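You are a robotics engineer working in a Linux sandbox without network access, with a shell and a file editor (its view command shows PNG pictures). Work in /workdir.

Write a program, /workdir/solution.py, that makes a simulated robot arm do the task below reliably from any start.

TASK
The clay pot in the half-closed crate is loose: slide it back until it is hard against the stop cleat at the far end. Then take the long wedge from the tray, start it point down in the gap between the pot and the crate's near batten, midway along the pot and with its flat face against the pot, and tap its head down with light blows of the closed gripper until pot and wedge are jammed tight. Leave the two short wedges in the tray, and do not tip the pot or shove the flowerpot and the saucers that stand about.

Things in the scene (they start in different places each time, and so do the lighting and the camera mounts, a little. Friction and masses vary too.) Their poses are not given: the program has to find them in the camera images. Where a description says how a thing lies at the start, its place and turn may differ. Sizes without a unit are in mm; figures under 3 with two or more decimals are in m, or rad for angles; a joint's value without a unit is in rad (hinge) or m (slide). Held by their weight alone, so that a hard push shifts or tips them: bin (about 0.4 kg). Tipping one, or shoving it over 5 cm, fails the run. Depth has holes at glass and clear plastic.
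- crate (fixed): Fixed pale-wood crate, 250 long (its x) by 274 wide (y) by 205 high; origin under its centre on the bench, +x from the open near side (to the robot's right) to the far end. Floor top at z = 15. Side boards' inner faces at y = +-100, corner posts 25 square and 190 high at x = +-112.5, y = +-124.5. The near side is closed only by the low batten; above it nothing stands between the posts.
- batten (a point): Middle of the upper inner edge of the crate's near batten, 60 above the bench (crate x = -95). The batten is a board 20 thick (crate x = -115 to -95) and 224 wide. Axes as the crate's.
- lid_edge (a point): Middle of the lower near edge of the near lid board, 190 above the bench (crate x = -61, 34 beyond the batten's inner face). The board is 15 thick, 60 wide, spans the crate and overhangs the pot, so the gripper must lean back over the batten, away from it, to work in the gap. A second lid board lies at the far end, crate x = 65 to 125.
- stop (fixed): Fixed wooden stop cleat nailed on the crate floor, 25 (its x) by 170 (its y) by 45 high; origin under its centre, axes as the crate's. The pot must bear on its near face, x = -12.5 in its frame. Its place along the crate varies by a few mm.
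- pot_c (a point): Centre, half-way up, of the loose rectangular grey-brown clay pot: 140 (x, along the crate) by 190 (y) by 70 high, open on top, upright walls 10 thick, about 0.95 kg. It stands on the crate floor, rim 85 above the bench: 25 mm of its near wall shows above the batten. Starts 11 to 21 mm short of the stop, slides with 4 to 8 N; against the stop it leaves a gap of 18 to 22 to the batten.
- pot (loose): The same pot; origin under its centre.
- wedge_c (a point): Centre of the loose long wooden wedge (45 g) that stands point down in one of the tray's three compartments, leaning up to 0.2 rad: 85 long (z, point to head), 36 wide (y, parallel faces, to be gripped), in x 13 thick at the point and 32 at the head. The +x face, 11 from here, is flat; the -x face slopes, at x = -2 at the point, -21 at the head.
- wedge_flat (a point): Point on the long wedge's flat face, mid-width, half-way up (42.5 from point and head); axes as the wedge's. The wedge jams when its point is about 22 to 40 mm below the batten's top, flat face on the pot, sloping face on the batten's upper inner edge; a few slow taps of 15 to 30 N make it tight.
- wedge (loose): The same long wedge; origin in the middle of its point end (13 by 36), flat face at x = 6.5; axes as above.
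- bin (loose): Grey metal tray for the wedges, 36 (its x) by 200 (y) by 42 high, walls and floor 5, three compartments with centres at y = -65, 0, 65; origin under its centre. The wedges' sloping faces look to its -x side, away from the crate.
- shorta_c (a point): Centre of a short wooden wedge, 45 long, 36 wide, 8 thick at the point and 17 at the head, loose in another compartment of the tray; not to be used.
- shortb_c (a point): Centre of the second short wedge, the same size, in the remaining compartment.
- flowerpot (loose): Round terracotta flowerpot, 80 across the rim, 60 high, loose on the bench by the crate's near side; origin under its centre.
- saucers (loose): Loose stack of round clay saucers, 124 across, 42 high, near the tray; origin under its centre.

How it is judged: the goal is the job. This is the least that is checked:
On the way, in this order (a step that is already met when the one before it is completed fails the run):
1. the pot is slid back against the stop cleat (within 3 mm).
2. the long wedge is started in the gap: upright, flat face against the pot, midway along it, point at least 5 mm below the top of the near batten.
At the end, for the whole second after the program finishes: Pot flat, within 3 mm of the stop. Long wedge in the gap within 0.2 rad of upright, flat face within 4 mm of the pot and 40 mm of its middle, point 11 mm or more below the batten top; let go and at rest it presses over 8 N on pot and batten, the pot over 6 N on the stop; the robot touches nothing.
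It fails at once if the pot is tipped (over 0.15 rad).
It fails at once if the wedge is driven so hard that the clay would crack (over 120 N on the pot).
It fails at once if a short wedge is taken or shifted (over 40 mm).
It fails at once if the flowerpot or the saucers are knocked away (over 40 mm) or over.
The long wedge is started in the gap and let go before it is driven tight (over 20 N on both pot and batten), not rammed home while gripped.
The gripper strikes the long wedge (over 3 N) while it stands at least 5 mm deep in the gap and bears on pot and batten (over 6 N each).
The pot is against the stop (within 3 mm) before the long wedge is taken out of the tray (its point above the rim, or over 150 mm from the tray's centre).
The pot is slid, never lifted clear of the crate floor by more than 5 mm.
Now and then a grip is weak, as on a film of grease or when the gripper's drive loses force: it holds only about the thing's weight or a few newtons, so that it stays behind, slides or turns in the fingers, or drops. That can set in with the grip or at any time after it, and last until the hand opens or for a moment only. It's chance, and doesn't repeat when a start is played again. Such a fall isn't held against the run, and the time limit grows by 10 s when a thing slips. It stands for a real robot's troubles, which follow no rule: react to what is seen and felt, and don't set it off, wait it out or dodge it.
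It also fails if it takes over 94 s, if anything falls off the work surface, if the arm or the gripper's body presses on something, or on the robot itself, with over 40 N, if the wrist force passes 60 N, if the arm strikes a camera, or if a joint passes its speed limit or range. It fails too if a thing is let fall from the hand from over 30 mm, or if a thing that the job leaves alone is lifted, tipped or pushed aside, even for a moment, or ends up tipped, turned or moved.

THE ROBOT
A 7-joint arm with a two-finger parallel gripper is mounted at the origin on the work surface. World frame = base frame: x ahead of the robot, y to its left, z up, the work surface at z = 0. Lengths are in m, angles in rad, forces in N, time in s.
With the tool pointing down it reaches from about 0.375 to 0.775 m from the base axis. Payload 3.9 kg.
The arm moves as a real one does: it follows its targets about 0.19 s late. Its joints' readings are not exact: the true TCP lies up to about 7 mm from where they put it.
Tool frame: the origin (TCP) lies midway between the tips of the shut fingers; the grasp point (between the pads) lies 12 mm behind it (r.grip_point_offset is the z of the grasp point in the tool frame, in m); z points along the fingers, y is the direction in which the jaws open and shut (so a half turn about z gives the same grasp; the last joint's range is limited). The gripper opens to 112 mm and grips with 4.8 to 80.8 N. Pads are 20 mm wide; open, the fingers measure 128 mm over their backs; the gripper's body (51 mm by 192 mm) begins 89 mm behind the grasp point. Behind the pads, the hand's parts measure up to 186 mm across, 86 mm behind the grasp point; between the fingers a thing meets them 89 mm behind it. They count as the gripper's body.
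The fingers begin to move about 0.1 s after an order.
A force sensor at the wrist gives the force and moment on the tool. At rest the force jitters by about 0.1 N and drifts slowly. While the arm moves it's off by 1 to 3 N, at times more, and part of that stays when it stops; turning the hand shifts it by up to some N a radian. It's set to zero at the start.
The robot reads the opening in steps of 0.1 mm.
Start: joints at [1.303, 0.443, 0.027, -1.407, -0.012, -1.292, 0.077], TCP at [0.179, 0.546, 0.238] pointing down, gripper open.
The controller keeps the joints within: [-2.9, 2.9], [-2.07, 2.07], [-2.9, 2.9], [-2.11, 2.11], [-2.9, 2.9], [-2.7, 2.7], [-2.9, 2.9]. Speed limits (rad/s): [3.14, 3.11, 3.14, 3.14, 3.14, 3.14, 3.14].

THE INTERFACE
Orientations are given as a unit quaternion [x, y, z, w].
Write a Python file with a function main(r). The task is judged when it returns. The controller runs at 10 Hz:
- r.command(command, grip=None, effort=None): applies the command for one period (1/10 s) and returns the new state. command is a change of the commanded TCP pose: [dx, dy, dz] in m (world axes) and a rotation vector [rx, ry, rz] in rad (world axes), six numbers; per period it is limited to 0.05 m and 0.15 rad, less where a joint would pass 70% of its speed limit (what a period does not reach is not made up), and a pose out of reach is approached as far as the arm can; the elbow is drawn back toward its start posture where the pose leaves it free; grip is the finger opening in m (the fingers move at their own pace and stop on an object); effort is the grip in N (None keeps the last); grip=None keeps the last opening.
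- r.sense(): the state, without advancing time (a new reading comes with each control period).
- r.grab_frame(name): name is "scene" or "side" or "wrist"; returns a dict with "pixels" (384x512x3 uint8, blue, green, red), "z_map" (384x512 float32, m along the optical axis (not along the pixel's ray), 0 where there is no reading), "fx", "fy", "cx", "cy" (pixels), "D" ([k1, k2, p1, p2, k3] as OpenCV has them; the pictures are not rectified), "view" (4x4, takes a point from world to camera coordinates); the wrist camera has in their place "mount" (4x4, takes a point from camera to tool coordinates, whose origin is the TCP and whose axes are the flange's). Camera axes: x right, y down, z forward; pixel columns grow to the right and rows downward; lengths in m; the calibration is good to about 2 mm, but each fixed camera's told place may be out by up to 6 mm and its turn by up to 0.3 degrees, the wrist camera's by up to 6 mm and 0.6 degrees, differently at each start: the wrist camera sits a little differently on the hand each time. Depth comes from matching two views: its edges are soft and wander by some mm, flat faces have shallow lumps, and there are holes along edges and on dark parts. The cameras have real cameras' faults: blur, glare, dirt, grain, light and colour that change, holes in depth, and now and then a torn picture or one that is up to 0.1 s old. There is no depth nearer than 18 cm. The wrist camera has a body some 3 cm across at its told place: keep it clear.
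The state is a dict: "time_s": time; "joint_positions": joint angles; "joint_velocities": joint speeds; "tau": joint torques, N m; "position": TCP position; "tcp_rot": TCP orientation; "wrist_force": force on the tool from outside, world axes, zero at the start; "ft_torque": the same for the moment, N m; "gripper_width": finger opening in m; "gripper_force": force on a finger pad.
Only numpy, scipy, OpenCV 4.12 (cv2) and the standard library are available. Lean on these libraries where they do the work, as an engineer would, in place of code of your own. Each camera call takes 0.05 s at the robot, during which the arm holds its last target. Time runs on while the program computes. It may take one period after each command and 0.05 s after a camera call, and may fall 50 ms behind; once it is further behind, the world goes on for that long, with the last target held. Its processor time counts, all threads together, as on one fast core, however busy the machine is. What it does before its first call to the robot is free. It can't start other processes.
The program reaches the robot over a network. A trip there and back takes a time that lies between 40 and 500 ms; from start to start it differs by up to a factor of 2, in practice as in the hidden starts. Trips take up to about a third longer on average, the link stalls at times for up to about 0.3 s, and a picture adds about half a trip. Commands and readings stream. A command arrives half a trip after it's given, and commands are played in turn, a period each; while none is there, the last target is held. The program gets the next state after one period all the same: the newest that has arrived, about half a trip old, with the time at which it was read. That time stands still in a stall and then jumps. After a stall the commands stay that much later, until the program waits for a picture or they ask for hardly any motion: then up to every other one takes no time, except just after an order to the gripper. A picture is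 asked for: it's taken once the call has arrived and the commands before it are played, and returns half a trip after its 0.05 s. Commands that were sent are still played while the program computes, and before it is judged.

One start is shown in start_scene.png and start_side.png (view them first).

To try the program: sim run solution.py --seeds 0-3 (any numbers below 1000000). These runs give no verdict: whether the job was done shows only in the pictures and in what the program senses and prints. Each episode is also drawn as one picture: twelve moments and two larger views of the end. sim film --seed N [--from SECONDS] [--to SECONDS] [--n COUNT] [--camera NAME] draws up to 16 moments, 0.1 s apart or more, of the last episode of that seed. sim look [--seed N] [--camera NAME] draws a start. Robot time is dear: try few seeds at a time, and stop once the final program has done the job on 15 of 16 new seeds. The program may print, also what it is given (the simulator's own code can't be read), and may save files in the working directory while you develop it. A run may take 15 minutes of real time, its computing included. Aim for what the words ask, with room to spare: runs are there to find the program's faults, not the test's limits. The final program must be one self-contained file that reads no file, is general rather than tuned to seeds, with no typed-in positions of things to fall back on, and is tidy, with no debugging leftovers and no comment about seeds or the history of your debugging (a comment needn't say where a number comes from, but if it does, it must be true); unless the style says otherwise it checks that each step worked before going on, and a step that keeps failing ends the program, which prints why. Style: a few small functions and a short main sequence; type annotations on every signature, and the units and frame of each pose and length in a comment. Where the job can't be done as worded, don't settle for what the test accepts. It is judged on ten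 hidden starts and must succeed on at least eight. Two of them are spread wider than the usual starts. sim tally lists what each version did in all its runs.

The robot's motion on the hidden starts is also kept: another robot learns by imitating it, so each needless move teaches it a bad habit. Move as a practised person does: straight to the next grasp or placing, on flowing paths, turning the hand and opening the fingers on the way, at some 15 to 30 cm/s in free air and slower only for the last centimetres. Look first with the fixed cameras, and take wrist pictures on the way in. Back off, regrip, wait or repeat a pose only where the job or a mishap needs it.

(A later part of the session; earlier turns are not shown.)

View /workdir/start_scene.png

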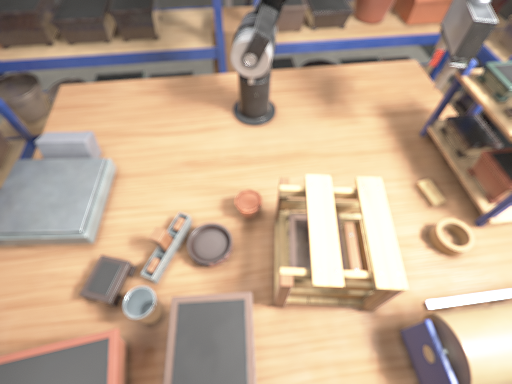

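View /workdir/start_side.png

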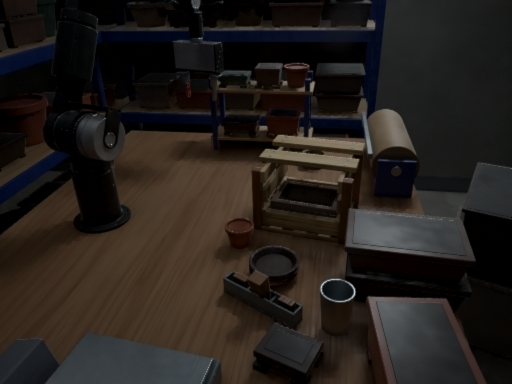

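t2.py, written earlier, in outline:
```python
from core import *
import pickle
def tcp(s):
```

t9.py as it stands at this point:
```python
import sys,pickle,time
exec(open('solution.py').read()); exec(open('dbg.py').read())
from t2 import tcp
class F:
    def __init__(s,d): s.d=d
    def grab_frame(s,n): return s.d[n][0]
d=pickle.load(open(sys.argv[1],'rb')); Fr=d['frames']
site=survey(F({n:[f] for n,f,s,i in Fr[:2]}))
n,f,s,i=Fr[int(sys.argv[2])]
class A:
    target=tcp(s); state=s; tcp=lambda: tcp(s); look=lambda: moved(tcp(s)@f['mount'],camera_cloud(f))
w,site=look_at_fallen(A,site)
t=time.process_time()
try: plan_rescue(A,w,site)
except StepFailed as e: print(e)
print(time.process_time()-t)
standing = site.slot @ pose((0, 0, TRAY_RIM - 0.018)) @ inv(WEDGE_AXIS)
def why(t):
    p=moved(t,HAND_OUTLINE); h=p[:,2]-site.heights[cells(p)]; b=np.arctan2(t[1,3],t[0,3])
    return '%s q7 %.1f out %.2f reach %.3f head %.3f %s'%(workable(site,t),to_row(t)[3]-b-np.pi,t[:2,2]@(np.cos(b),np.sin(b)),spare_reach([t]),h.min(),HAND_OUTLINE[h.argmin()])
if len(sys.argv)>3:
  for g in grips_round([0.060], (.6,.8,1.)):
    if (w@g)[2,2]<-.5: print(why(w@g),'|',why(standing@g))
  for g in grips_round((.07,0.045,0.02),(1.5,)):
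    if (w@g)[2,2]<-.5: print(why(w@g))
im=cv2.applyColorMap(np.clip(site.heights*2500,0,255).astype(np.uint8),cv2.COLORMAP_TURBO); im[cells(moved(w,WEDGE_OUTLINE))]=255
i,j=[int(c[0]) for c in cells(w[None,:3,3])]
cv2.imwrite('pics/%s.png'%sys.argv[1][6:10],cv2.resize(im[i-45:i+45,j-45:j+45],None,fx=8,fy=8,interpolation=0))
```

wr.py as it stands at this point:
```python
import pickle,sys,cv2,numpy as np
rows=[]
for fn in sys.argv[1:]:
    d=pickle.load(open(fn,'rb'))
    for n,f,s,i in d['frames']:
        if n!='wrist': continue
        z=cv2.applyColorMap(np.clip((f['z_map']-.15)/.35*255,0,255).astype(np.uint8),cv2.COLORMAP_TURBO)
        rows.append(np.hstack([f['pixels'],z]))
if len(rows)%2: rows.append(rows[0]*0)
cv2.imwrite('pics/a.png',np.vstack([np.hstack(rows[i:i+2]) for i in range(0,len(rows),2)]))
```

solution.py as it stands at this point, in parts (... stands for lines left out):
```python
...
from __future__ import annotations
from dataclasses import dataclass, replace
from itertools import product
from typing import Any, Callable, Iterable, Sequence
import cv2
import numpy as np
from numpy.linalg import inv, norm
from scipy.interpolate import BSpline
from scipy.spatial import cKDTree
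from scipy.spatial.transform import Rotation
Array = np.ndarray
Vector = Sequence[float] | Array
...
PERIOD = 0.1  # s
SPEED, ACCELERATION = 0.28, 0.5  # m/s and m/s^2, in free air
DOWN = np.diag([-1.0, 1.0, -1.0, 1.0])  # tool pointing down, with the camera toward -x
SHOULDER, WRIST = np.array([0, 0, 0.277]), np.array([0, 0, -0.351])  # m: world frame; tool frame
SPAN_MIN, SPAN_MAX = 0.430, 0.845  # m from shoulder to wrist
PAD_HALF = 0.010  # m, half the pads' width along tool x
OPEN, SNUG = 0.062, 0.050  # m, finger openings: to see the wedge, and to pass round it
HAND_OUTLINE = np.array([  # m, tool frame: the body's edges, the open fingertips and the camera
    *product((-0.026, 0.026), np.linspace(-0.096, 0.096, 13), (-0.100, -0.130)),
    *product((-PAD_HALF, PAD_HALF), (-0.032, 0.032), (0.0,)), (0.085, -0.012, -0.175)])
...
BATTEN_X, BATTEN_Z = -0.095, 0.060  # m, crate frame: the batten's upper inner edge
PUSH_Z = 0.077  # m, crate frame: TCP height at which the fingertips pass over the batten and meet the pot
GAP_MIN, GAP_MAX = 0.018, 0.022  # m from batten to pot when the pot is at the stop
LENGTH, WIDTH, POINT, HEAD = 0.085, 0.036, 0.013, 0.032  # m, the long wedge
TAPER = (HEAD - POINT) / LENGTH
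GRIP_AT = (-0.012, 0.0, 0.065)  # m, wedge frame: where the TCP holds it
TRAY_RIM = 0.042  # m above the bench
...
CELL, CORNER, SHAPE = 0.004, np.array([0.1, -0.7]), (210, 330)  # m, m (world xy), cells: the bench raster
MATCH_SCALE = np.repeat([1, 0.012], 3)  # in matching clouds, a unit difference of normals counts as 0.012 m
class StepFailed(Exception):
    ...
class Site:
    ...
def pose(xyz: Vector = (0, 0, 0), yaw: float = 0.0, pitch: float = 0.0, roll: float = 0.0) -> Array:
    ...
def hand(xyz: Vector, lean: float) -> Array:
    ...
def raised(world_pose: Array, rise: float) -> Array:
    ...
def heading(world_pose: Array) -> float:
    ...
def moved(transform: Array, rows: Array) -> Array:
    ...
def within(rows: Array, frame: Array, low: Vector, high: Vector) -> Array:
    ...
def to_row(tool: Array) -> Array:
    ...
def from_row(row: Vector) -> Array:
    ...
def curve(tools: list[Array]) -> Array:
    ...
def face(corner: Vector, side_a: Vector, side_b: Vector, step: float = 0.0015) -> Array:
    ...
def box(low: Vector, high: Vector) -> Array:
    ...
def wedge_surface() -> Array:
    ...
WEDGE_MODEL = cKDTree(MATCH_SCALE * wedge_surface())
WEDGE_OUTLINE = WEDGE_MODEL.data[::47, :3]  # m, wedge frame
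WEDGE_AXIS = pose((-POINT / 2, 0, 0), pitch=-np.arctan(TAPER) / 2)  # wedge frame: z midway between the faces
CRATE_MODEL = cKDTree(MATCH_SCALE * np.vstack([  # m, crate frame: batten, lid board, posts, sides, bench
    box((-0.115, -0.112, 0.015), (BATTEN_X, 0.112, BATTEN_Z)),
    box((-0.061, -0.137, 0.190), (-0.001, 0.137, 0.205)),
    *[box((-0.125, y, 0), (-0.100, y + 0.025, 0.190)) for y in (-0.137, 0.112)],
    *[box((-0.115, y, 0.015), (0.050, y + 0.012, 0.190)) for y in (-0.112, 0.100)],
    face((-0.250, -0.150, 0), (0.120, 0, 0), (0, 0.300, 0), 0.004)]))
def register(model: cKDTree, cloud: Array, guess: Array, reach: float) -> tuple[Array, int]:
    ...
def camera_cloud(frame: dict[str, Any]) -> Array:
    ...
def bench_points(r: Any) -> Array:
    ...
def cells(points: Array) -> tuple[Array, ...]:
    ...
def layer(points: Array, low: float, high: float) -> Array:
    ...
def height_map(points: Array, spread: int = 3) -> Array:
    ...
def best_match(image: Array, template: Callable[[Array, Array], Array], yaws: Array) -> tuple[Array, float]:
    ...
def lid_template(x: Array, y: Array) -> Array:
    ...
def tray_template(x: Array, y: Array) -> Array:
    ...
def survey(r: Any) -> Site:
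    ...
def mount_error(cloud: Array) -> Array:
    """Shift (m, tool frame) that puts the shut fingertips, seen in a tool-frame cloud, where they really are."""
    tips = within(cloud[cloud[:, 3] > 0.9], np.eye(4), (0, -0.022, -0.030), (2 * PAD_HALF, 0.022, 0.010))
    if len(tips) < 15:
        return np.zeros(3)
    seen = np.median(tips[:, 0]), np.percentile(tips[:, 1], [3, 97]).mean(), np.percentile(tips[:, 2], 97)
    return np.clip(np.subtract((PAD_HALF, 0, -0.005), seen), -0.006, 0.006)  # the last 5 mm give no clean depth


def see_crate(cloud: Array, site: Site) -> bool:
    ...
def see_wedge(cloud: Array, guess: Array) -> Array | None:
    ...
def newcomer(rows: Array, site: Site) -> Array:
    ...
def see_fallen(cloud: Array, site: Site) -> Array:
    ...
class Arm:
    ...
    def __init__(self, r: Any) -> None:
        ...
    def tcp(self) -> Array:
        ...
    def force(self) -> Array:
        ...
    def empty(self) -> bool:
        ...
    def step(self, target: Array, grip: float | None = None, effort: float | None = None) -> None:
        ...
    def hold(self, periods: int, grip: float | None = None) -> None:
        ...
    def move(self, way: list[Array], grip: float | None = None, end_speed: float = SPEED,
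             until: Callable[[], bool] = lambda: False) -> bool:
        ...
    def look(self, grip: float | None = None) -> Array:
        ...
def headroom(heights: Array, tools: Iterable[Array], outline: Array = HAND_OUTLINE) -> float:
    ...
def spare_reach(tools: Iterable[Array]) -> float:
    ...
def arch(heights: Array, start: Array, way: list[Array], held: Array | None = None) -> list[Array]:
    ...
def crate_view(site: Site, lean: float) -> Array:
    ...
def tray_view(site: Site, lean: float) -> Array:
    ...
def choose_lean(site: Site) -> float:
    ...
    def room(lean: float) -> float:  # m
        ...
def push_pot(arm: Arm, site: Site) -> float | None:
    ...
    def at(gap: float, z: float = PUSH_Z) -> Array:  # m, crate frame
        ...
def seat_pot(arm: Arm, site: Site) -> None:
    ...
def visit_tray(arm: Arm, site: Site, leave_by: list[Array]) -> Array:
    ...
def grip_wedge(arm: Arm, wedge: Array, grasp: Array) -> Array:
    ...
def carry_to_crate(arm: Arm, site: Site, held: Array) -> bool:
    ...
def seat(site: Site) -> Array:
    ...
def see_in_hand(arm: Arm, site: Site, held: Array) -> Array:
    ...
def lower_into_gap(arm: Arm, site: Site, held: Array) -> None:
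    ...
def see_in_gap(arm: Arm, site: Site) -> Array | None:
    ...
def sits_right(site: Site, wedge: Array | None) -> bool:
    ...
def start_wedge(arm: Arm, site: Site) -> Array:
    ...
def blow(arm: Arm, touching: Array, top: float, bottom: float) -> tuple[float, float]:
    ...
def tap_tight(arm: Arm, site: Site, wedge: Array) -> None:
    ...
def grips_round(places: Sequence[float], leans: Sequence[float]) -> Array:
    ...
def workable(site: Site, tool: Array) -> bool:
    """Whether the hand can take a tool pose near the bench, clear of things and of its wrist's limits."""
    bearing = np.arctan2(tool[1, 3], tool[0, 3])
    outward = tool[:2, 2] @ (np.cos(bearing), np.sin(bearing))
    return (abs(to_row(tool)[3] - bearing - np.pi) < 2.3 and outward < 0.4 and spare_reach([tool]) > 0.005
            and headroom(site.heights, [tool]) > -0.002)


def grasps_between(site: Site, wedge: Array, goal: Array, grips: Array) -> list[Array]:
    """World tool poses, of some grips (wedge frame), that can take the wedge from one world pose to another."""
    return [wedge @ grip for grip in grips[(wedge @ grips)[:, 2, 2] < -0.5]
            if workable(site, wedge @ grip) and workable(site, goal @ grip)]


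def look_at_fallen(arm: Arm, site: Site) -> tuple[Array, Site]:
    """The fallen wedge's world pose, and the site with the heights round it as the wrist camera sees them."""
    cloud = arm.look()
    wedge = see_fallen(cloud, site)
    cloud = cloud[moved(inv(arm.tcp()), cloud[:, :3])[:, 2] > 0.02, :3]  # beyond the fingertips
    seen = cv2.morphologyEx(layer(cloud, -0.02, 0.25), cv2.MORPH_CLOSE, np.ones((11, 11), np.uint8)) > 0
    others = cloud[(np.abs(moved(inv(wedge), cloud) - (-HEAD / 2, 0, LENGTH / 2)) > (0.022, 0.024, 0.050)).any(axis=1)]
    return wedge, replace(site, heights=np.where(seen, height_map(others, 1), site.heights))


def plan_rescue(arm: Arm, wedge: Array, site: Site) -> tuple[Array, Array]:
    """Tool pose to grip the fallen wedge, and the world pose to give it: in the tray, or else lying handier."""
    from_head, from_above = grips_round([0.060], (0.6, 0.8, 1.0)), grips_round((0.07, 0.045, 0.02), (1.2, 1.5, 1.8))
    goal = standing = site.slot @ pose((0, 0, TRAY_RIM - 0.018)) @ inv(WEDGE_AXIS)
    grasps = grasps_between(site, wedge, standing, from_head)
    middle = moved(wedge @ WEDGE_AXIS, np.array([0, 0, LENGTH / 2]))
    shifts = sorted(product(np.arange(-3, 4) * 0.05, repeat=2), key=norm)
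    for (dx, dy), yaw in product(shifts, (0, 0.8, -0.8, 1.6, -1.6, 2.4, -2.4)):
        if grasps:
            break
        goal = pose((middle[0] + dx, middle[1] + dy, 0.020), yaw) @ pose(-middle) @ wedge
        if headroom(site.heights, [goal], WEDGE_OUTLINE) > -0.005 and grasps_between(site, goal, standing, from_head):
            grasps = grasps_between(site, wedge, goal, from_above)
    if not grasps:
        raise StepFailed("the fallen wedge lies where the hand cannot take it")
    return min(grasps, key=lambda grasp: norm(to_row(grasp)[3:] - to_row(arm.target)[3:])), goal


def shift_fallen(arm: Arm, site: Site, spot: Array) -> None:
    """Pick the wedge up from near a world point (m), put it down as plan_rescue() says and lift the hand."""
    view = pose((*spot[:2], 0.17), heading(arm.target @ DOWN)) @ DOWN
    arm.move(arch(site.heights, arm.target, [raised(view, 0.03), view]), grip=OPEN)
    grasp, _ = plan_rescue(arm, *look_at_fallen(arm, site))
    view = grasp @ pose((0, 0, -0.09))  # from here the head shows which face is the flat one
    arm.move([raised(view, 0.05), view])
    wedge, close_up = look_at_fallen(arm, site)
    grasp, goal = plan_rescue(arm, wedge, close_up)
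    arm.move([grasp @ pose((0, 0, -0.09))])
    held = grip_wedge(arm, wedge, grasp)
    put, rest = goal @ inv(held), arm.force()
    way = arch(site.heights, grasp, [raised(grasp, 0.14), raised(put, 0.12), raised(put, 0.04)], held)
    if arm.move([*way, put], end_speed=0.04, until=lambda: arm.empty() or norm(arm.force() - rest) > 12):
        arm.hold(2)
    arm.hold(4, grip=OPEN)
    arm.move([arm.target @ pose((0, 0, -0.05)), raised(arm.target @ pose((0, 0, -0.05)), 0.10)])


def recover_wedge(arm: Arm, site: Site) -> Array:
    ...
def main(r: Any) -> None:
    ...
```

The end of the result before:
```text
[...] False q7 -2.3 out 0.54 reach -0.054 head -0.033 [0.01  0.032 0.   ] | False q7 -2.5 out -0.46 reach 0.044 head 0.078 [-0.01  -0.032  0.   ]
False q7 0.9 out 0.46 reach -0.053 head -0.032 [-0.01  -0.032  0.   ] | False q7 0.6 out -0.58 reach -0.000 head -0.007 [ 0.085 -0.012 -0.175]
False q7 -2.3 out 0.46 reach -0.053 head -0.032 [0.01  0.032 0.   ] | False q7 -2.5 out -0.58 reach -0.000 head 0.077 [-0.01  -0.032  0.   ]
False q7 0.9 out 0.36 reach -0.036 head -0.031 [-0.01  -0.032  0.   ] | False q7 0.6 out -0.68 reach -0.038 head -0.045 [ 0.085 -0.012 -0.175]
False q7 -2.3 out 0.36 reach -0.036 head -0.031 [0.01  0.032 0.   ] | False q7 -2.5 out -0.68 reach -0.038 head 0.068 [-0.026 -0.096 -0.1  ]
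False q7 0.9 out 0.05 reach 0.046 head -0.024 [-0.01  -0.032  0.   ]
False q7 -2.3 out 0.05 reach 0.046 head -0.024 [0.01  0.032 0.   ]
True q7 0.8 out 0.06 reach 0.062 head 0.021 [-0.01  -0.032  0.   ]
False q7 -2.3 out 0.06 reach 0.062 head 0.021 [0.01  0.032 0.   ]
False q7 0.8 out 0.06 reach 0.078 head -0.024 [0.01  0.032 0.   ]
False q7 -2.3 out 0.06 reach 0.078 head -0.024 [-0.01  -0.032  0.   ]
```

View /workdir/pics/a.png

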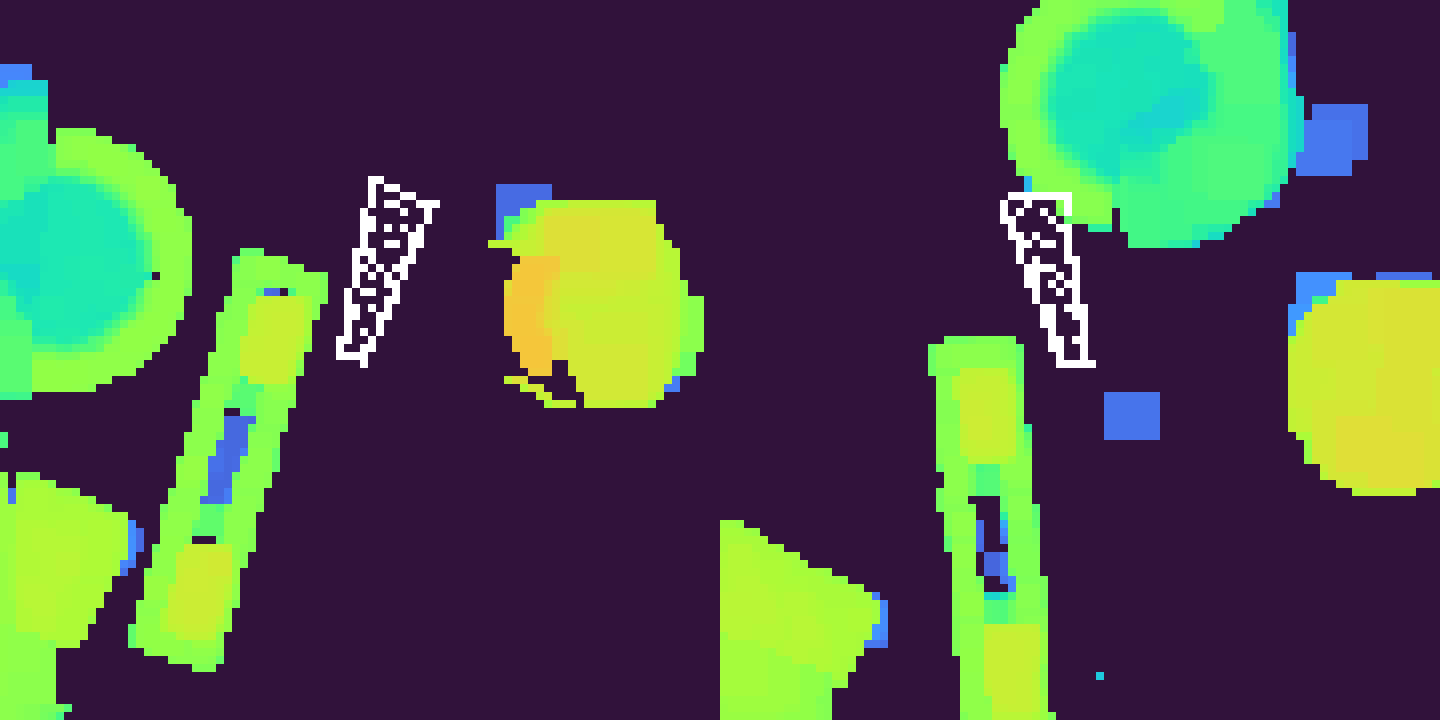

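```bash
cd /workdir; cat > replay.py <<'E'
import sys,pickle,time
exec(open('solution.py').read()); exec(open('dbg.py').read())
d=pickle.load(open(sys.argv[1],'rb'))
class R:
    i=0;k=0;s=d['s0']
    def sense(s): return s.s
    def command(s,*a): s.s=d['log'][min(s.i,len(d['log'])-1)][2]; s.i+=1; return s.s
    def grab_frame(s,n):
        m,f,s.s,s.i=d['frames'][s.k]; s.k+=1; assert m==n,(m,n); return f
def why(site,t):
    p=moved(t,HAND_OUTLINE); h=p[:,2]-site.heights[cells(p)]; b=np.arctan2(t[1,3],t[0,3])
    return '%s q7 %.1f out %.2f reach %.3f head %.3f %s'%(workable(site,t),to_row(t)[3]-b-np.pi,t[:2,2]@(np.cos(b),np.sin(b)),spare_reach([t]),h.min(),HAND_OUTLINE[h.argmin()])
_p2=plan_rescue
def plan_rescue(arm,w,site):
    standing = site.slot @ pose((0, 0, TRAY_RIM - 0.018)) @ inv(WEDGE_AXIS)
    for g in grips_round([0.060], (0.6,0.8)):
        if (w@g)[2,2]<-.5: print(why(site,w@g),'|',why(site,standing@g))
    for g in grips_round((.07,0.045,.02),(1.5,)):
        if (w@g)[2,2]<-.5: print(why(site,w@g))
    return _p2(arm,w,site)
main(R())
E
python3 replay.py data/r9a90e558.pkl;python3 replay.py data/r6b60a744.pkl
```

```text
lean 0.6 [0.554 0.186] 1.5 [ 0.518 -0.266] 1.28
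  mount [0.0029 0.0014 0.0048]
pot at the stop, gap 21.1 mm
  reg 0.035 2476 1040 [ 0.0073 -0.0022  0.0014] [ 0.0045 -0.0163 -0.0189]
the wedge slipped or sits badly; taking it again
  hyp 1089 730 [ 0.475 -0.192  0.023] [ 0.21 -0.06 -0.98] [-0.96  0.18 -0.22]
  hyp 1089 738 [ 0.467 -0.209  0.018] [-0.19 -0.98  0.01] [-0.98  0.19 -0.  ]
  hyp 1089 735 [ 0.471 -0.191  0.036] [0.   0.01 1.  ] [-0.98  0.19 -0.  ]
  hyp 1089 738 [ 0.471 -0.196  0.018] [ 0.4   0.92 -0.01] [-0.92  0.4  -0.  ]
False q7 0.1 out 0.82 reach -0.254 head 0.009 [-0.01  -0.032  0.   ] | False q7 -3.0 out 0.56 reach -0.023 head 0.078 [ 0.01  -0.032  0.   ]
False q7 -3.0 out 0.82 reach -0.254 head 0.009 [0.01  0.032 0.   ] | False q7 0.2 out 0.56 reach -0.023 head 0.078 [-0.01  -0.032  0.   ]
False q7 0.1 out 0.70 reach -0.222 head 0.011 [-0.01  -0.032  0.   ] | False q7 -3.0 out 0.71 reach -0.082 head 0.077 [ 0.01  -0.032  0.   ]
False q7 -3.0 out 0.70 reach -0.222 head 0.011 [0.01  0.032 0.   ] | False q7 0.2 out 0.71 reach -0.082 head 0.077 [-0.01  -0.032  0.   ]
False q7 0.1 out 0.07 reach -0.006 head 0.017 [-0.01  -0.032  0.   ]
False q7 -3.0 out 0.07 reach -0.006 head 0.017 [0.01  0.032 0.   ]
True q7 0.1 out 0.07 reach 0.019 head 0.017 [-0.01  -0.032  0.   ]
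False q7 -3.0 out 0.07 reach 0.019 head 0.017 [0.01  0.032 0.   ]
False q7 0.1 out 0.07 reach 0.043 head -0.033 [0.01  0.032 0.   ]
False q7 -3.0 out 0.07 reach 0.043 head -0.033 [-0.01  -0.032  0.   ]
stopped: the fallen wedge lies where the hand cannot take it
lean 0.65 [0.454 0.09 ] 1.4 [ 0.546 -0.306] 1.68
  mount [-0.0038  0.0014  0.002 ]
pot at the stop, gap 22.9 mm
  reg 0.035 2486 1036 [ 0.0079 -0.0023  0.0029] [-0.0049 -0.018  -0.0266]
the wedge slipped or sits badly; taking it again
  hyp 1009 643 [ 0.456 -0.252  0.038] [-0.    0.01  1.  ] [-0.94 -0.35 -0.  ]
  hyp 1009 636 [ 0.451 -0.26   0.02 ] [-0.13  0.99 -0.01] [-0.99 -0.13 -0.  ]
  hyp 1009 639 [ 0.46  -0.251  0.026] [ 0.21  0.07 -0.98] [-0.91 -0.34 -0.22]
  hyp 1009 640 [ 0.455 -0.272  0.02 ] [ 0.35 -0.94  0.01] [-0.94 -0.35 -0.  ]
False q7 0.9 out 0.54 reach -0.059 head -0.034 [-0.01  -0.032  0.   ] | False q7 -2.6 out 0.47 reach 0.061 head 0.078 [ 0.01  -0.032  0.   ]
False q7 -2.3 out 0.54 reach -0.059 head -0.034 [0.01  0.032 0.   ] | False q7 0.6 out 0.47 reach 0.061 head 0.078 [-0.01  -0.032  0.   ]
False q7 0.9 out 0.46 reach -0.058 head -0.033 [-0.01  -0.032  0.   ] | False q7 -2.6 out 0.60 reach 0.019 head 0.077 [ 0.01  -0.032  0.   ]
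False q7 -2.3 out 0.46 reach -0.058 head -0.033 [0.01  0.032 0.   ] | False q7 0.6 out 0.60 reach 0.019 head 0.077 [-0.01  -0.032  0.   ]
False q7 0.9 out 0.05 reach 0.039 head -0.025 [ 0.01  -0.032  0.   ]
False q7 -2.3 out 0.05 reach 0.039 head -0.025 [-0.01   0.032  0.   ]
False q7 0.8 out 0.05 reach 0.054 head -0.025 [-0.01  -0.032  0.   ]
False q7 -2.3 out 0.05 reach 0.054 head -0.025 [0.01  0.032 0.   ]
False q7 0.8 out 0.06 reach 0.070 head -0.024 [0.01  0.032 0.   ]
False q7 -2.3 out 0.06 reach 0.070 head -0.024 [-0.01  -0.032  0.   ]
stopped: the fallen wedge lies where the hand cannot take it
```

```bash
cd /workdir; python3 - <<'E'
s=open('solution.py').read()
def rep(a,b):
    global s
    assert s.count(a)==1,a
    s=s.replace(a,b)
a=s.index("def grasps_between"); b=s.index("def look_at_fallen")
s=s[:a]+'''def transfers(site: Site, wedge: Array, goals: list[Array], grips: Array) -> list[tuple[Array, Array]]:
    """Pairs of a world grasp, made from some grips (wedge frame), and the first goal (world pose) it can reach."""
    grips = [grip for grip in grips[(wedge @ grips)[:, 2, 2] < -0.5] if workable(site, wedge @ grip)]
    for goal in goals:
        if pairs := [(wedge @ grip, goal) for grip in grips if workable(site, goal @ grip)]:
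            return pairs
    return []


'''+s[b:]
a=s.index("    from_head, from_above ="); b=s.index("def shift_fallen")
s=s[:a]+'''    from_head, from_above = grips_round([0.060], (0.6, 0.8, 1.0)), grips_round((0.07, 0.045, 0.02), (1.2, 1.5, 1.8))
    standing = [site.slot @ pose((0, 0, TRAY_RIM - 0.018), roll=roll) @ inv(WEDGE_AXIS) for roll in (0, 0.22, -0.22)]
    centred = pose(-moved(wedge @ WEDGE_AXIS, np.array([0, 0, LENGTH / 2]))) @ wedge
    shifts = sorted(product(np.arange(-3, 4) * 0.05, repeat=2), key=norm)
    lying = (pose((*(wedge[:2, 3] + shift), 0.020), yaw) @ centred
             for shift, yaw in product(shifts, (0, 0.8, -0.8, 1.6, -1.6, 2.4, -2.4)))
    handy = (goal for goal in lying
             if headroom(site.heights, [goal], WEDGE_OUTLINE) > -0.005 and transfers(site, goal, standing, from_head))
    pairs = transfers(site, wedge, standing, from_head) or transfers(site, wedge, handy, from_above)
    if not pairs:
        raise StepFailed("the fallen wedge lies where the hand cannot take it")
    return min(pairs, key=lambda pair: norm(to_row(pair[0])[3:] - to_row(arm.target)[3:]))


'''+s[b:]
rep("goals: list[Array], grips","goals: Iterable[Array], grips")
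rep("    for goal in goals:\n","    for goal in goals if grips else []:\n")
rep("outward < 0.4","outward < 0.45")
open('solution.py','w').write(s)
E
python3 replay.py data/r9a90e558.pkl 2>&1| grep -e plan -e stopp
cat > t10.py <<'E'
from solution import *
import pickle,glob
from t2 import plot
ims=[]
for fn in sorted(glob.glob('data/r*')):
  d=pickle.load(open(fn,'rb')); n,f,s,i=d['frames'][2]
  cl=moved(f['mount'],camera_cloud(f)); tips = within(cl[cl[:, 3] > 0.9], np.eye(4), (0, -0.022, -0.030), (2 * PAD_HALF, 0.022, 0.010))
  z=f['z_map']; v,u=np.nonzero((z>0)&(z<.215)); 
  K=np.array([[f['fx'],0,f['cx']],[0,f['fy'],f['cy']],[0,0,1]]); nn=cv2.undistortPoints(np.c_[u,v].astype(np.float32)[:,None],K,f['D'])[:,0]
  raw=within(moved(f['mount'],np.c_[nn*z[v,u,None],z[v,u]]),np.eye(4),(-.01,-.022,-.03),(.02,.022,.02))
  x=np.median(tips[:,0]); on=raw[np.abs(raw[:,0]-x)<.0012]
  print(fn[6:10],len(tips),len(on),(np.r_[x,np.percentile(tips[:,2],97),np.percentile(on[:,2],[90,97]),np.percentile(tips[:,1],[3,97]).mean(),np.percentile(on[:,1],[3,97]).mean()]*1e3).round(1))
  ims.append(np.hstack([plot([raw,tips],(0,2),(0,.02,-.03,.015),7000),cv2.resize(f['pixels'][215:260,258:303],(315,315),interpolation=0)[:315]][:2]) if 1 else 0)
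ims=ims[:16]
cv2.imwrite('pics/a.png',np.vstack([np.hstack(ims[i:i+4]) for i in range(0,16,4)]))
E
sed -i 's/(0,.02,-.03,.015),7000)/(0,.02,-.03,.01501),7000)/' t10.py; python3 t10.py
```

View /workdir/pics/a.png

```text
plan [ 0.4255 -0.1887  0.018   2.8388  0.0738  0.0136] [ 0.5351 -0.1187  0.0202] [ 0.5165 -0.161   0.02    4.4388  0.0738  0.0136] [-0.3722  0.2808  0.0247 -1.8352 -0.0089 -1.0234  1.355 ]
02f1 66 207 [11.  -8.5 -7.2 -3.7 -0.4 -0.5]
0417 105 268 [ 8.4 -8.4 -6.9 -4.3 -4.4 -4.2]
1c9c 36 160 [ 11.  -10.2  -8.8  -7.4  -6.1  -6. ]
35f0 99 260 [14.9 -4.9 -3.3  0.5  0.8  0.9]
3b18 54 214 [10.9 -7.6 -6.  -3.   3.5  2.6]
4ea0 105 246 [ 7.5 -7.  -5.2 -3.4  1.1  1.1]
5799 52 212 [ 8.7 -6.9 -5.3 -3.5 -2.  -2.3]
5966 155 334 [ 6.9 -2.4 -0.6  2.5 -4.4 -4.5]
6608 59 185 [ 10.3 -10.5  -8.9  -6.5   0.9   1.1]
6b60 46 169 [13.8 -7.  -7.2 -4.  -1.4 -1.5]
7d7a 69 224 [10.6 -7.4 -6.6 -2.1  3.1  3.1]
8fb3 129 304 [11.3 -0.2  0.8  4.8 -0.1 -0.3]
9a90 80 240 [ 7.1 -9.8 -7.8 -4.7 -1.4 -1.4]
a367 78 227 [10.4 -7.1 -6.3 -3.6 -1.7 -1.8]
b84a 158 333 [ 5.3 -2.4 -1.3  1.5  1.7  1.9]
c97b 52 185 [ 12.4 -10.3  -8.4  -5.3  -1.   -1.2]
e1d4 155 319 [ 5.5 -3.1 -2.3  0.1  1.1  1.1]
```

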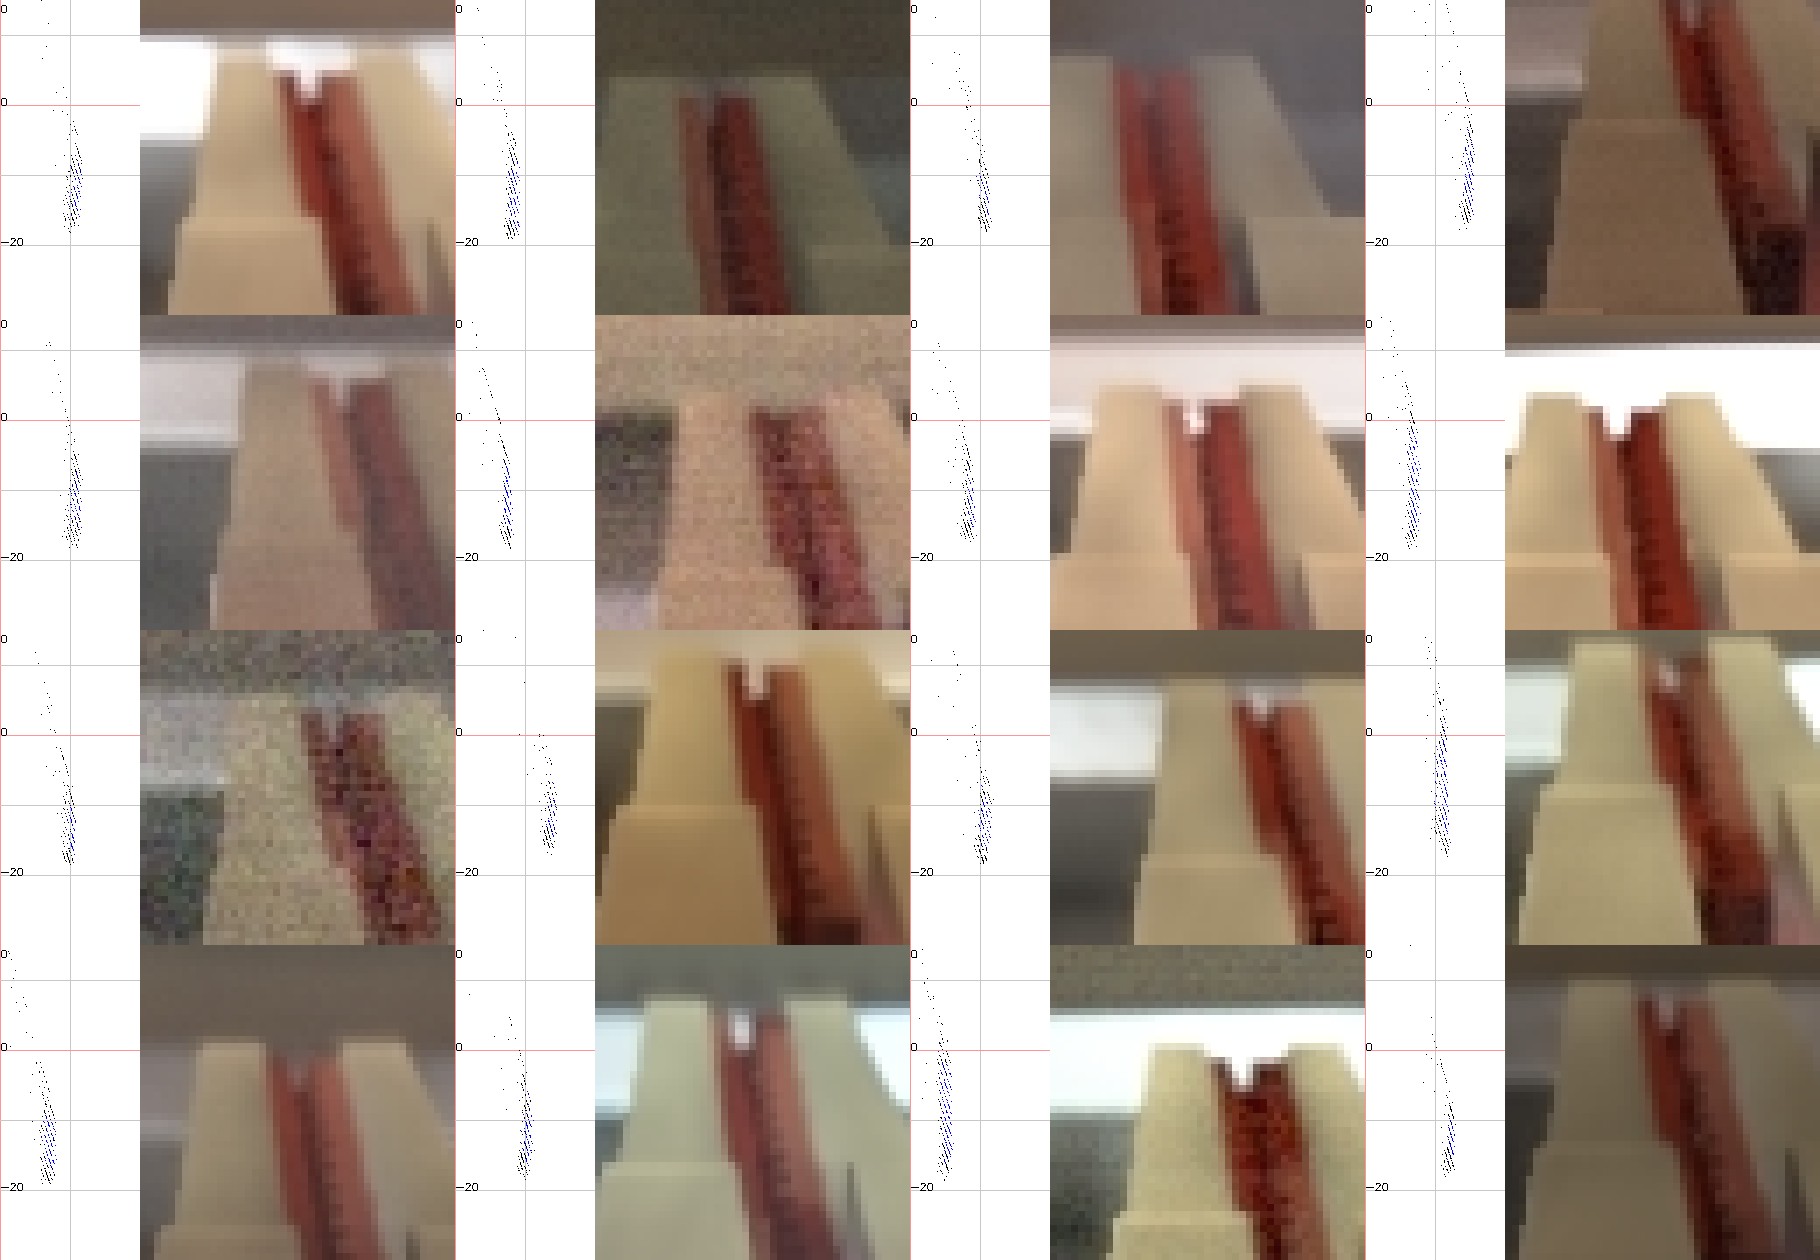

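```bash
cd /workdir; sed -i 's/np.percentile(tips\[:, 2\], 97)/np.percentile(tips[:, 2], 90)/; s/(PAD_HALF, 0, -0.005), seen), -0.006, 0.006)  # the last 5 mm/(PAD_HALF, 0, -0.006), seen), -0.007, 0.007)  # the last 6 mm/' solution.py; (cat solution.py dbg.py; echo DROP=9; cat inj.py rec.py) > dev.py; sim run dev.py --seeds 16;  (cat solution.py dbg.py; echo DROP=11; cat inj.py rec.py) > dev.py; sim run dev.py --seeds 18,19
```

```text
seed 16: ran (70.25 s, 2.22 s of it while the program computed)
  peaks (forces smoothed over 0.04 s; joint_speed as a share of its limit): {'wrist_N': 31.15, 'joint_speed': 0.53}
  printed:
    lean 0.6 [0.554 0.186] 1.5 [ 0.518 -0.266] 1.28
      mount [0.0025 0.0012 0.005 ]
    pot at the stop, gap 20.8 mm
      reg 0.035 2166 870 [ 0.0078 -0.0016  0.0014] [ 0.0025 -0.0237  0.0015]
    the wedge slipped or sits badly; taking it again
      hyp 892 539 [ 0.48  -0.193  0.036] [-0. -0.  1.] [-1.    0.01 -0.  ]
      hyp 892 537 [ 0.481 -0.198  0.018] [0.23 0.97 0.  ] [-0.97  0.23 -0.  ]
      hyp 892 539 [ 0.484 -0.193  0.023] [ 0.22  0.   -0.97] [-0.97  0.01 -0.22]
      hyp 892 538 [ 0.479 -0.211  0.018] [-0.01 -1.   -0.  ] [-1.    0.01 -0.  ]
    plan [ 0.41   -0.196   0.0176  3.0193  0.0746 -0.0039] [ 0.4898 -0.1186  0.0201] [ 0.4768 -0.1884  0.0199  4.6193  0.0746 -0.0039] [-0.373   0.2929  0.0268 -1.8183 -0.0099 -1.0283  1.354 ]
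      hyp 1401 874 [ 0.478 -0.19   0.024] [ 0.22  0.01 -0.97] [-0.97 -0.01 -0.22]
      hyp 1401 871 [ 0.476 -0.208  0.019] [ 0.01 -1.   -0.  ] [-1.   -0.01 -0.01]
      hyp 1401 870 [ 0.476 -0.19   0.037] [-0.01 -0.01  1.  ] [-1.   -0.02 -0.01]
      hyp 1401 870 [ 0.478 -0.195  0.019] [0.2  0.98 0.01] [-0.98  0.2  -0.  ]
    plan [ 0.4066 -0.1946  0.0183  3.0457  0.0757 -0.0054] [ 0.5135 -0.1348  0.0202] [ 0.4555 -0.1756  0.0199  3.8457  0.0757 -0.0054] [-0.4625  0.2844  0.0948 -2.0353 -0.0072 -0.7532 -0.245 ]
      hyp 866 568 [ 0.505 -0.122  0.024] [ 0.16  0.15 -0.98] [-0.69 -0.69 -0.22]
      hyp 866 564 [ 0.516 -0.136  0.019] [ 0.7  -0.71  0.01] [-0.71 -0.7   0.  ]
      hyp 866 567 [ 0.503 -0.123  0.037] [-0.    0.01  1.  ] [-0.71 -0.7   0.  ]
      hyp 866 568 [ 0.508 -0.126  0.019] [-0.53  0.85 -0.01] [-0.85 -0.53 -0.  ]
    plan [ 0.4564 -0.175   0.0191  3.8106  0.0704  0.0072] [ 0.5059 -0.0825  0.0199] [ 0.5051 -0.1535  0.02    4.6106  0.0704  0.0072] [-0.2699  0.3593  0.0006 -1.7256 -0.0006 -1.0562 -0.9727]
      hyp 1386 844 [ 0.505 -0.123  0.024] [ 0.17  0.14 -0.98] [-0.7  -0.68 -0.22]
      hyp 1386 845 [ 0.516 -0.137  0.019] [ 0.7  -0.72  0.02] [-0.72 -0.7  -0.  ]
      hyp 1386 844 [ 0.503 -0.123  0.037] [-0.01  0.01  1.  ] [-0.72 -0.7  -0.  ]
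      hyp 1386 846 [ 0.508 -0.127  0.019] [-0.52  0.85 -0.02] [-0.85 -0.52 -0.  ]
    plan [ 0.4557 -0.1752  0.0188  3.7995  0.0737  0.0166] [ 0.5063 -0.0832  0.02  ] [ 0.5047 -0.1542  0.0199  4.5995  0.0737  0.0166] [-0.3179  0.3859 -0.0267 -1.8739  0.089  -0.8392 -1.0685]
      hyp 895 588 [ 0.5   -0.082  0.023] [ 0.01  0.21 -0.98] [-0.   -0.98 -0.21]
      hyp 895 590 [ 0.518 -0.084  0.018] [ 1.   -0.01  0.01] [-0.01 -1.    0.01]
      hyp 895 586 [ 0.5   -0.084  0.036] [-0.01  0.01  1.  ] [-0.   -1.    0.01]
      hyp 895 593 [ 0.505 -0.083  0.018] [-0.97  0.22 -0.01] [-0.22 -0.97  0.  ]
    plan [ 0.5046 -0.1444  0.0181  4.6183  0.9653  0.0251] [ 0.5269 -0.2623  0.0233] [ 0.525  -0.2685  0.084   2.8525 -0.6     0.    ] [-0.2153  0.4017  0.0204 -1.6598 -0.0088 -1.0795 -1.6506]
      hyp 1358 802 [ 0.52  -0.084  0.022] [ 0.04  0.2  -0.98] [-0.24 -0.95 -0.2 ]
      hyp 1358 876 [ 0.529 -0.088  0.017] [ 0.96 -0.27  0.  ] [-0.27 -0.96  0.01]
      hyp 1358 1020 [ 0.522 -0.086  0.035] [0.01 0.01 1.  ] [-0.26 -0.96  0.01]
      hyp 1358 1013 [ 0.505 -0.082  0.017] [-0.96  0.26  0.  ] [-0.26 -0.96  0.01]
    plan [ 0.5024 -0.1428  0.0178  4.547   0.9609 -0.0099] [ 0.5269 -0.2623  0.0233] [ 0.525  -0.2685  0.084   2.8525 -0.6     0.    ] [-0.9659  0.959   0.3189 -1.2936  0.5083 -1.528  -2.3512]
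      reg 0.035 2774 1134 [-0.0114 -0.0033  0.0031] [-0.0163  0.2895 -0.038 ]
      reg 0.035 4548 1343 [ 0.0012  0.     -0.0007] [ 0.0317  0.0041 -0.0009]
      reg 0.035 3205 1300 [ 0.0015 -0.0005 -0.0024] [ 0.0146 -0.0152  0.0014]
    wedge started, point 34.8 mm deep
    tap of 16 N, head at -1.4 mm
    tap of 20 N, head at -1.6 mm
    tap of 25 N, head at -2.0 mm
    tap of 28 N, head at -2.1 mm
      reg 0.035 3232 1355 [ 0.0005 -0.0029 -0.0038] [-0.0026 -0.002  -0.0061]
    done: pot and wedge are jammed, gap 20.3 mm
    data/r9a90e558.pkl
seed 16 drawn, picture: /workdir/pics/film_32_16.png
1 run
seed 18: ran (54.54 s, 1.84 s of it while the program computed)
  peaks (forces smoothed over 0.04 s; joint_speed as a share of its limit): {'wrist_N': 22.5, 'joint_speed': 0.5}
  printed:
    lean 0.44 [0.566 0.214] 1.3 [ 0.6178 -0.1218] 1.76
      mount [ 0.0034 -0.0004  0.005 ]
    pot at the stop, gap 23.3 mm
      reg 0.035 2464 982 [ 0.004  -0.0015  0.0009] [-0.0066 -0.0004  0.0216]
    the wedge slipped or sits badly; taking it again
      hyp 1660 978 [ 0.545 -0.012 -0.   ] [ 0.01  0.   -1.  ] [-0.61  0.79 -0.  ]
      hyp 1660 776 [ 0.529 -0.021 -0.005] [-0.79 -0.61 -0.  ] [-0.6   0.77  0.22]
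      hyp 1660 982 [ 0.546 -0.013  0.013] [ 0.12 -0.18  0.98] [-0.6   0.77  0.21]
      hyp 1660 798 [ 0.54  -0.015 -0.005] [ 0.9   0.43 -0.04] [-0.41  0.89  0.21]
    plan [ 0.5021  0.0426  0.0137  2.2316 -0.0358 -0.009 ] [ 0.5724 -0.0479  0.0218] [ 0.5288  0.0081  0.0229  2.2316 -0.0358 -0.009 ] [ 0.0821  0.3878  0.0304 -1.6788 -0.0139 -1.0735  1.9548]
      hyp 2612 833 [ 0.545 -0.013  0.001] [ 0.01 -0.01 -1.  ] [-0.6   0.8  -0.01]
      hyp 2612 605 [ 0.529 -0.021 -0.003] [-0.8 -0.6 -0. ] [-0.58  0.79  0.21]
      hyp 2612 823 [ 0.545 -0.013  0.014] [ 0.12 -0.17  0.98] [-0.58  0.79  0.21]
      hyp 2612 627 [ 0.539 -0.014 -0.003] [ 0.91  0.41 -0.04] [-0.39  0.9   0.2 ]
    plan [ 0.5035  0.0428  0.0148  2.2148 -0.03   -0.0012] [ 0.5708 -0.0468  0.0092] [ 0.5289  0.009   0.0228  2.2148 -0.03   -0.0012] [ 0.0294  0.4305  0.1333 -1.812  -0.0279 -0.9134  1.0781]
      hyp 1642 1016 [ 0.572 -0.047  0.001] [ 0.01 -0.   -1.  ] [-0.63  0.78 -0.01]
      hyp 1642 767 [ 0.556 -0.057 -0.004] [-0.78 -0.63 -0.01] [-0.62  0.76  0.21]
      hyp 1642 1016 [ 0.573 -0.048  0.014] [ 0.13 -0.16  0.98] [-0.62  0.76  0.21]
      hyp 1642 774 [ 0.566 -0.048 -0.003] [ 0.89  0.45 -0.04] [-0.44  0.87  0.21]
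    plan [ 0.5341 -0.0008  0.0139  2.249   0.4713 -0.0065] [ 0.6221 -0.1177  0.0233] [ 0.6105 -0.1268  0.0826  2.1094 -0.9635 -0.3924] [ 0.0534  0.4406 -0.0111 -1.6017  0.0048 -1.0982  0.9682]
      hyp 2257 788 [ 0.573 -0.046  0.   ] [ 0.  0. -1.] [-0.63  0.78 -0.  ]
      hyp 2257 590 [ 0.556 -0.053 -0.004] [-0.77 -0.63 -0.01] [-0.62  0.75  0.22]
      hyp 2257 783 [ 0.572 -0.045  0.014] [ 0.13 -0.17  0.98] [-0.62  0.75  0.22]
      hyp 2257 579 [ 0.567 -0.047 -0.004] [ 0.89  0.46 -0.04] [-0.44  0.87  0.21]
    plan [ 0.5353  0.0002  0.0134  2.2497  0.4611 -0.0031] [ 0.6221 -0.1177  0.0233] [ 0.6105 -0.1268  0.0826  2.1094 -0.9635 -0.3924] [ 0.7017  0.4953 -0.3464 -2.0484 -0.5706 -0.5569  1.7753]
      reg 0.035 2404 958 [ 0.0051 -0.0021 -0.0019] [-0.001   0.0907 -0.02  ]
      reg 0.035 3955 1778 [-0.0027 -0.0007 -0.0012] [0.013 0.03  0.001]
      reg 0.035 2826 1034 [ 0.0001 -0.0028 -0.0013] [-0.0148 -0.      0.0205]
    wedge started, point 40.9 mm deep
    tap of 18 N, head at -1.1 mm
    tap of 22 N, head at -1.4 mm
      reg 0.035 2766 1043 [ 0.0002 -0.0001 -0.0029] [0.0116 0.0011 0.0209]
    done: pot and wedge are jammed, gap 21.8 mm
    data/rc220234e.pkl
seed 19: ran (56.75 s, 1.84 s of it while the program computed)
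  peaks (forces smoothed over 0.04 s; joint_speed as a share of its limit): {'wrist_N': 23.96, 'joint_speed': 0.69}
  printed:
    lean 0.65 [0.634 0.258] 1.55 [ 0.558 -0.282] 1.04
      mount [0.0008 0.0038 0.0012]
    pot at the stop, gap 18.5 mm
      reg 0.035 2421 951 [ 0.0074 -0.0033  0.0006] [-0.0177 -0.0034 -0.0058]
    the wedge slipped or sits badly; taking it again
      hyp 1050 748 [ 0.554 -0.143  0.025] [ 0.22 -0.08 -0.97] [-0.94  0.24 -0.23]
      hyp 1050 772 [ 0.547 -0.16   0.02 ] [-0.25 -0.97  0.02] [-0.97  0.25 -0.01]
      hyp 1050 747 [ 0.554 -0.143  0.037] [-0.    0.03  1.  ] [-0.97  0.25 -0.01]
      hyp 1050 771 [ 0.551 -0.148  0.019] [ 0.46  0.89 -0.02] [-0.89  0.45 -0.02]
    plan [ 0.5064 -0.1374  0.0189  2.7807  0.0845  0.0216] [ 0.5671 -0.1209  0.0207] [ 0.5461 -0.162   0.02    4.3807  0.0845  0.0216] [-0.2748  0.3982  0.0818 -1.6576 -0.0372 -1.0837  1.5073]
      hyp 1269 831 [ 0.554 -0.14   0.024] [ 0.22 -0.06 -0.97] [-0.94  0.26 -0.23]
      hyp 1269 830 [ 0.547 -0.157  0.018] [-0.26 -0.96  0.  ] [-0.96  0.26 -0.01]
      hyp 1269 830 [ 0.551 -0.139  0.036] [-0.01  0.01  1.  ] [-0.96  0.26 -0.01]
      hyp 1269 828 [ 0.552 -0.145  0.018] [0.47 0.88 0.  ] [-0.88  0.47 -0.01]
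    plan [ 0.5068 -0.1338  0.0176  2.765   0.0854 -0.0005] [ 0.5677 -0.1182  0.0206] [ 0.546  -0.159   0.02    4.365   0.0854 -0.0005] [-0.2785  0.3867  0.1528 -1.8842 -0.138  -0.8032  0.3144]
      hyp 860 579 [ 0.55  -0.115  0.023] [ 0.05  0.22 -0.97] [-0.26 -0.94 -0.22]
      hyp 860 578 [ 0.566 -0.122  0.018] [ 0.97 -0.26 -0.  ] [-0.26 -0.97 -0.01]
      hyp 860 578 [ 0.549 -0.117  0.036] [ 0.   -0.01  1.  ] [-0.26 -0.97 -0.01]
      hyp 860 579 [ 0.554 -0.117  0.018] [-0.89  0.47  0.  ] [-0.47 -0.89 -0.  ]
    plan [ 0.5382 -0.176   0.0173  4.3342  0.7754 -0.0061] [ 0.5723 -0.2829  0.0233] [ 0.5576 -0.2817  0.0826  2.605  -0.58    0.    ] [-0.2805  0.4708  0.0645 -1.546  -0.0323 -1.1241 -1.4322]
      hyp 1432 768 [ 0.557 -0.116  0.025] [ 0.09  0.2  -0.98] [-0.46 -0.86 -0.22]
      hyp 1432 931 [ 0.572 -0.126  0.019] [ 0.88 -0.47 -0.01] [-0.47 -0.88 -0.  ]
      hyp 1432 935 [ 0.557 -0.118  0.037] [ 0.01 -0.01  1.  ] [-0.47 -0.88 -0.  ]
      hyp 1432 1089 [ 0.555 -0.117  0.019] [-0.88  0.47  0.01] [-0.47 -0.88 -0.01]
    plan [ 0.5382 -0.1757  0.019   4.3198  0.777  -0.0142] [ 0.5723 -0.2829  0.0233] [ 0.5576 -0.2817  0.0826  2.605  -0.58    0.    ] [-0.9583  0.7842  0.2886 -1.4679  0.5437 -1.2626 -2.1793]
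      reg 0.035 3111 1290 [ 0.0062 -0.0021  0.0009] [0.0009 0.0515 0.0138]
      reg 0.035 4825 1374 [ 0.  0. -0.] [ 0.018   0.0012 -0.0025]
      reg 0.035 3785 1596 [-0.0006 -0.0025 -0.0009] [-0.0042  0.0029 -0.022 ]
    wedge started, point 24.3 mm deep
    tap of 11 N, head at -0.8 mm
    tap of 15 N, head at -1.2 mm
    tap of 23 N, head at -1.8 mm
    tap of 25 N, head at -2.0 mm
      reg 0.035 3668 1527 [ 0.0002 -0.0003 -0.0025] [ 0.0094 -0.0042  0.0003]
    done: pot and wedge are jammed, gap 18.3 mm
    data/r7f947413.pkl
seed 18 drawn, picture: /workdir/pics/film_34_18.png
seed 19 drawn, picture: /workdir/pics/film_34_19.png
2 run
```

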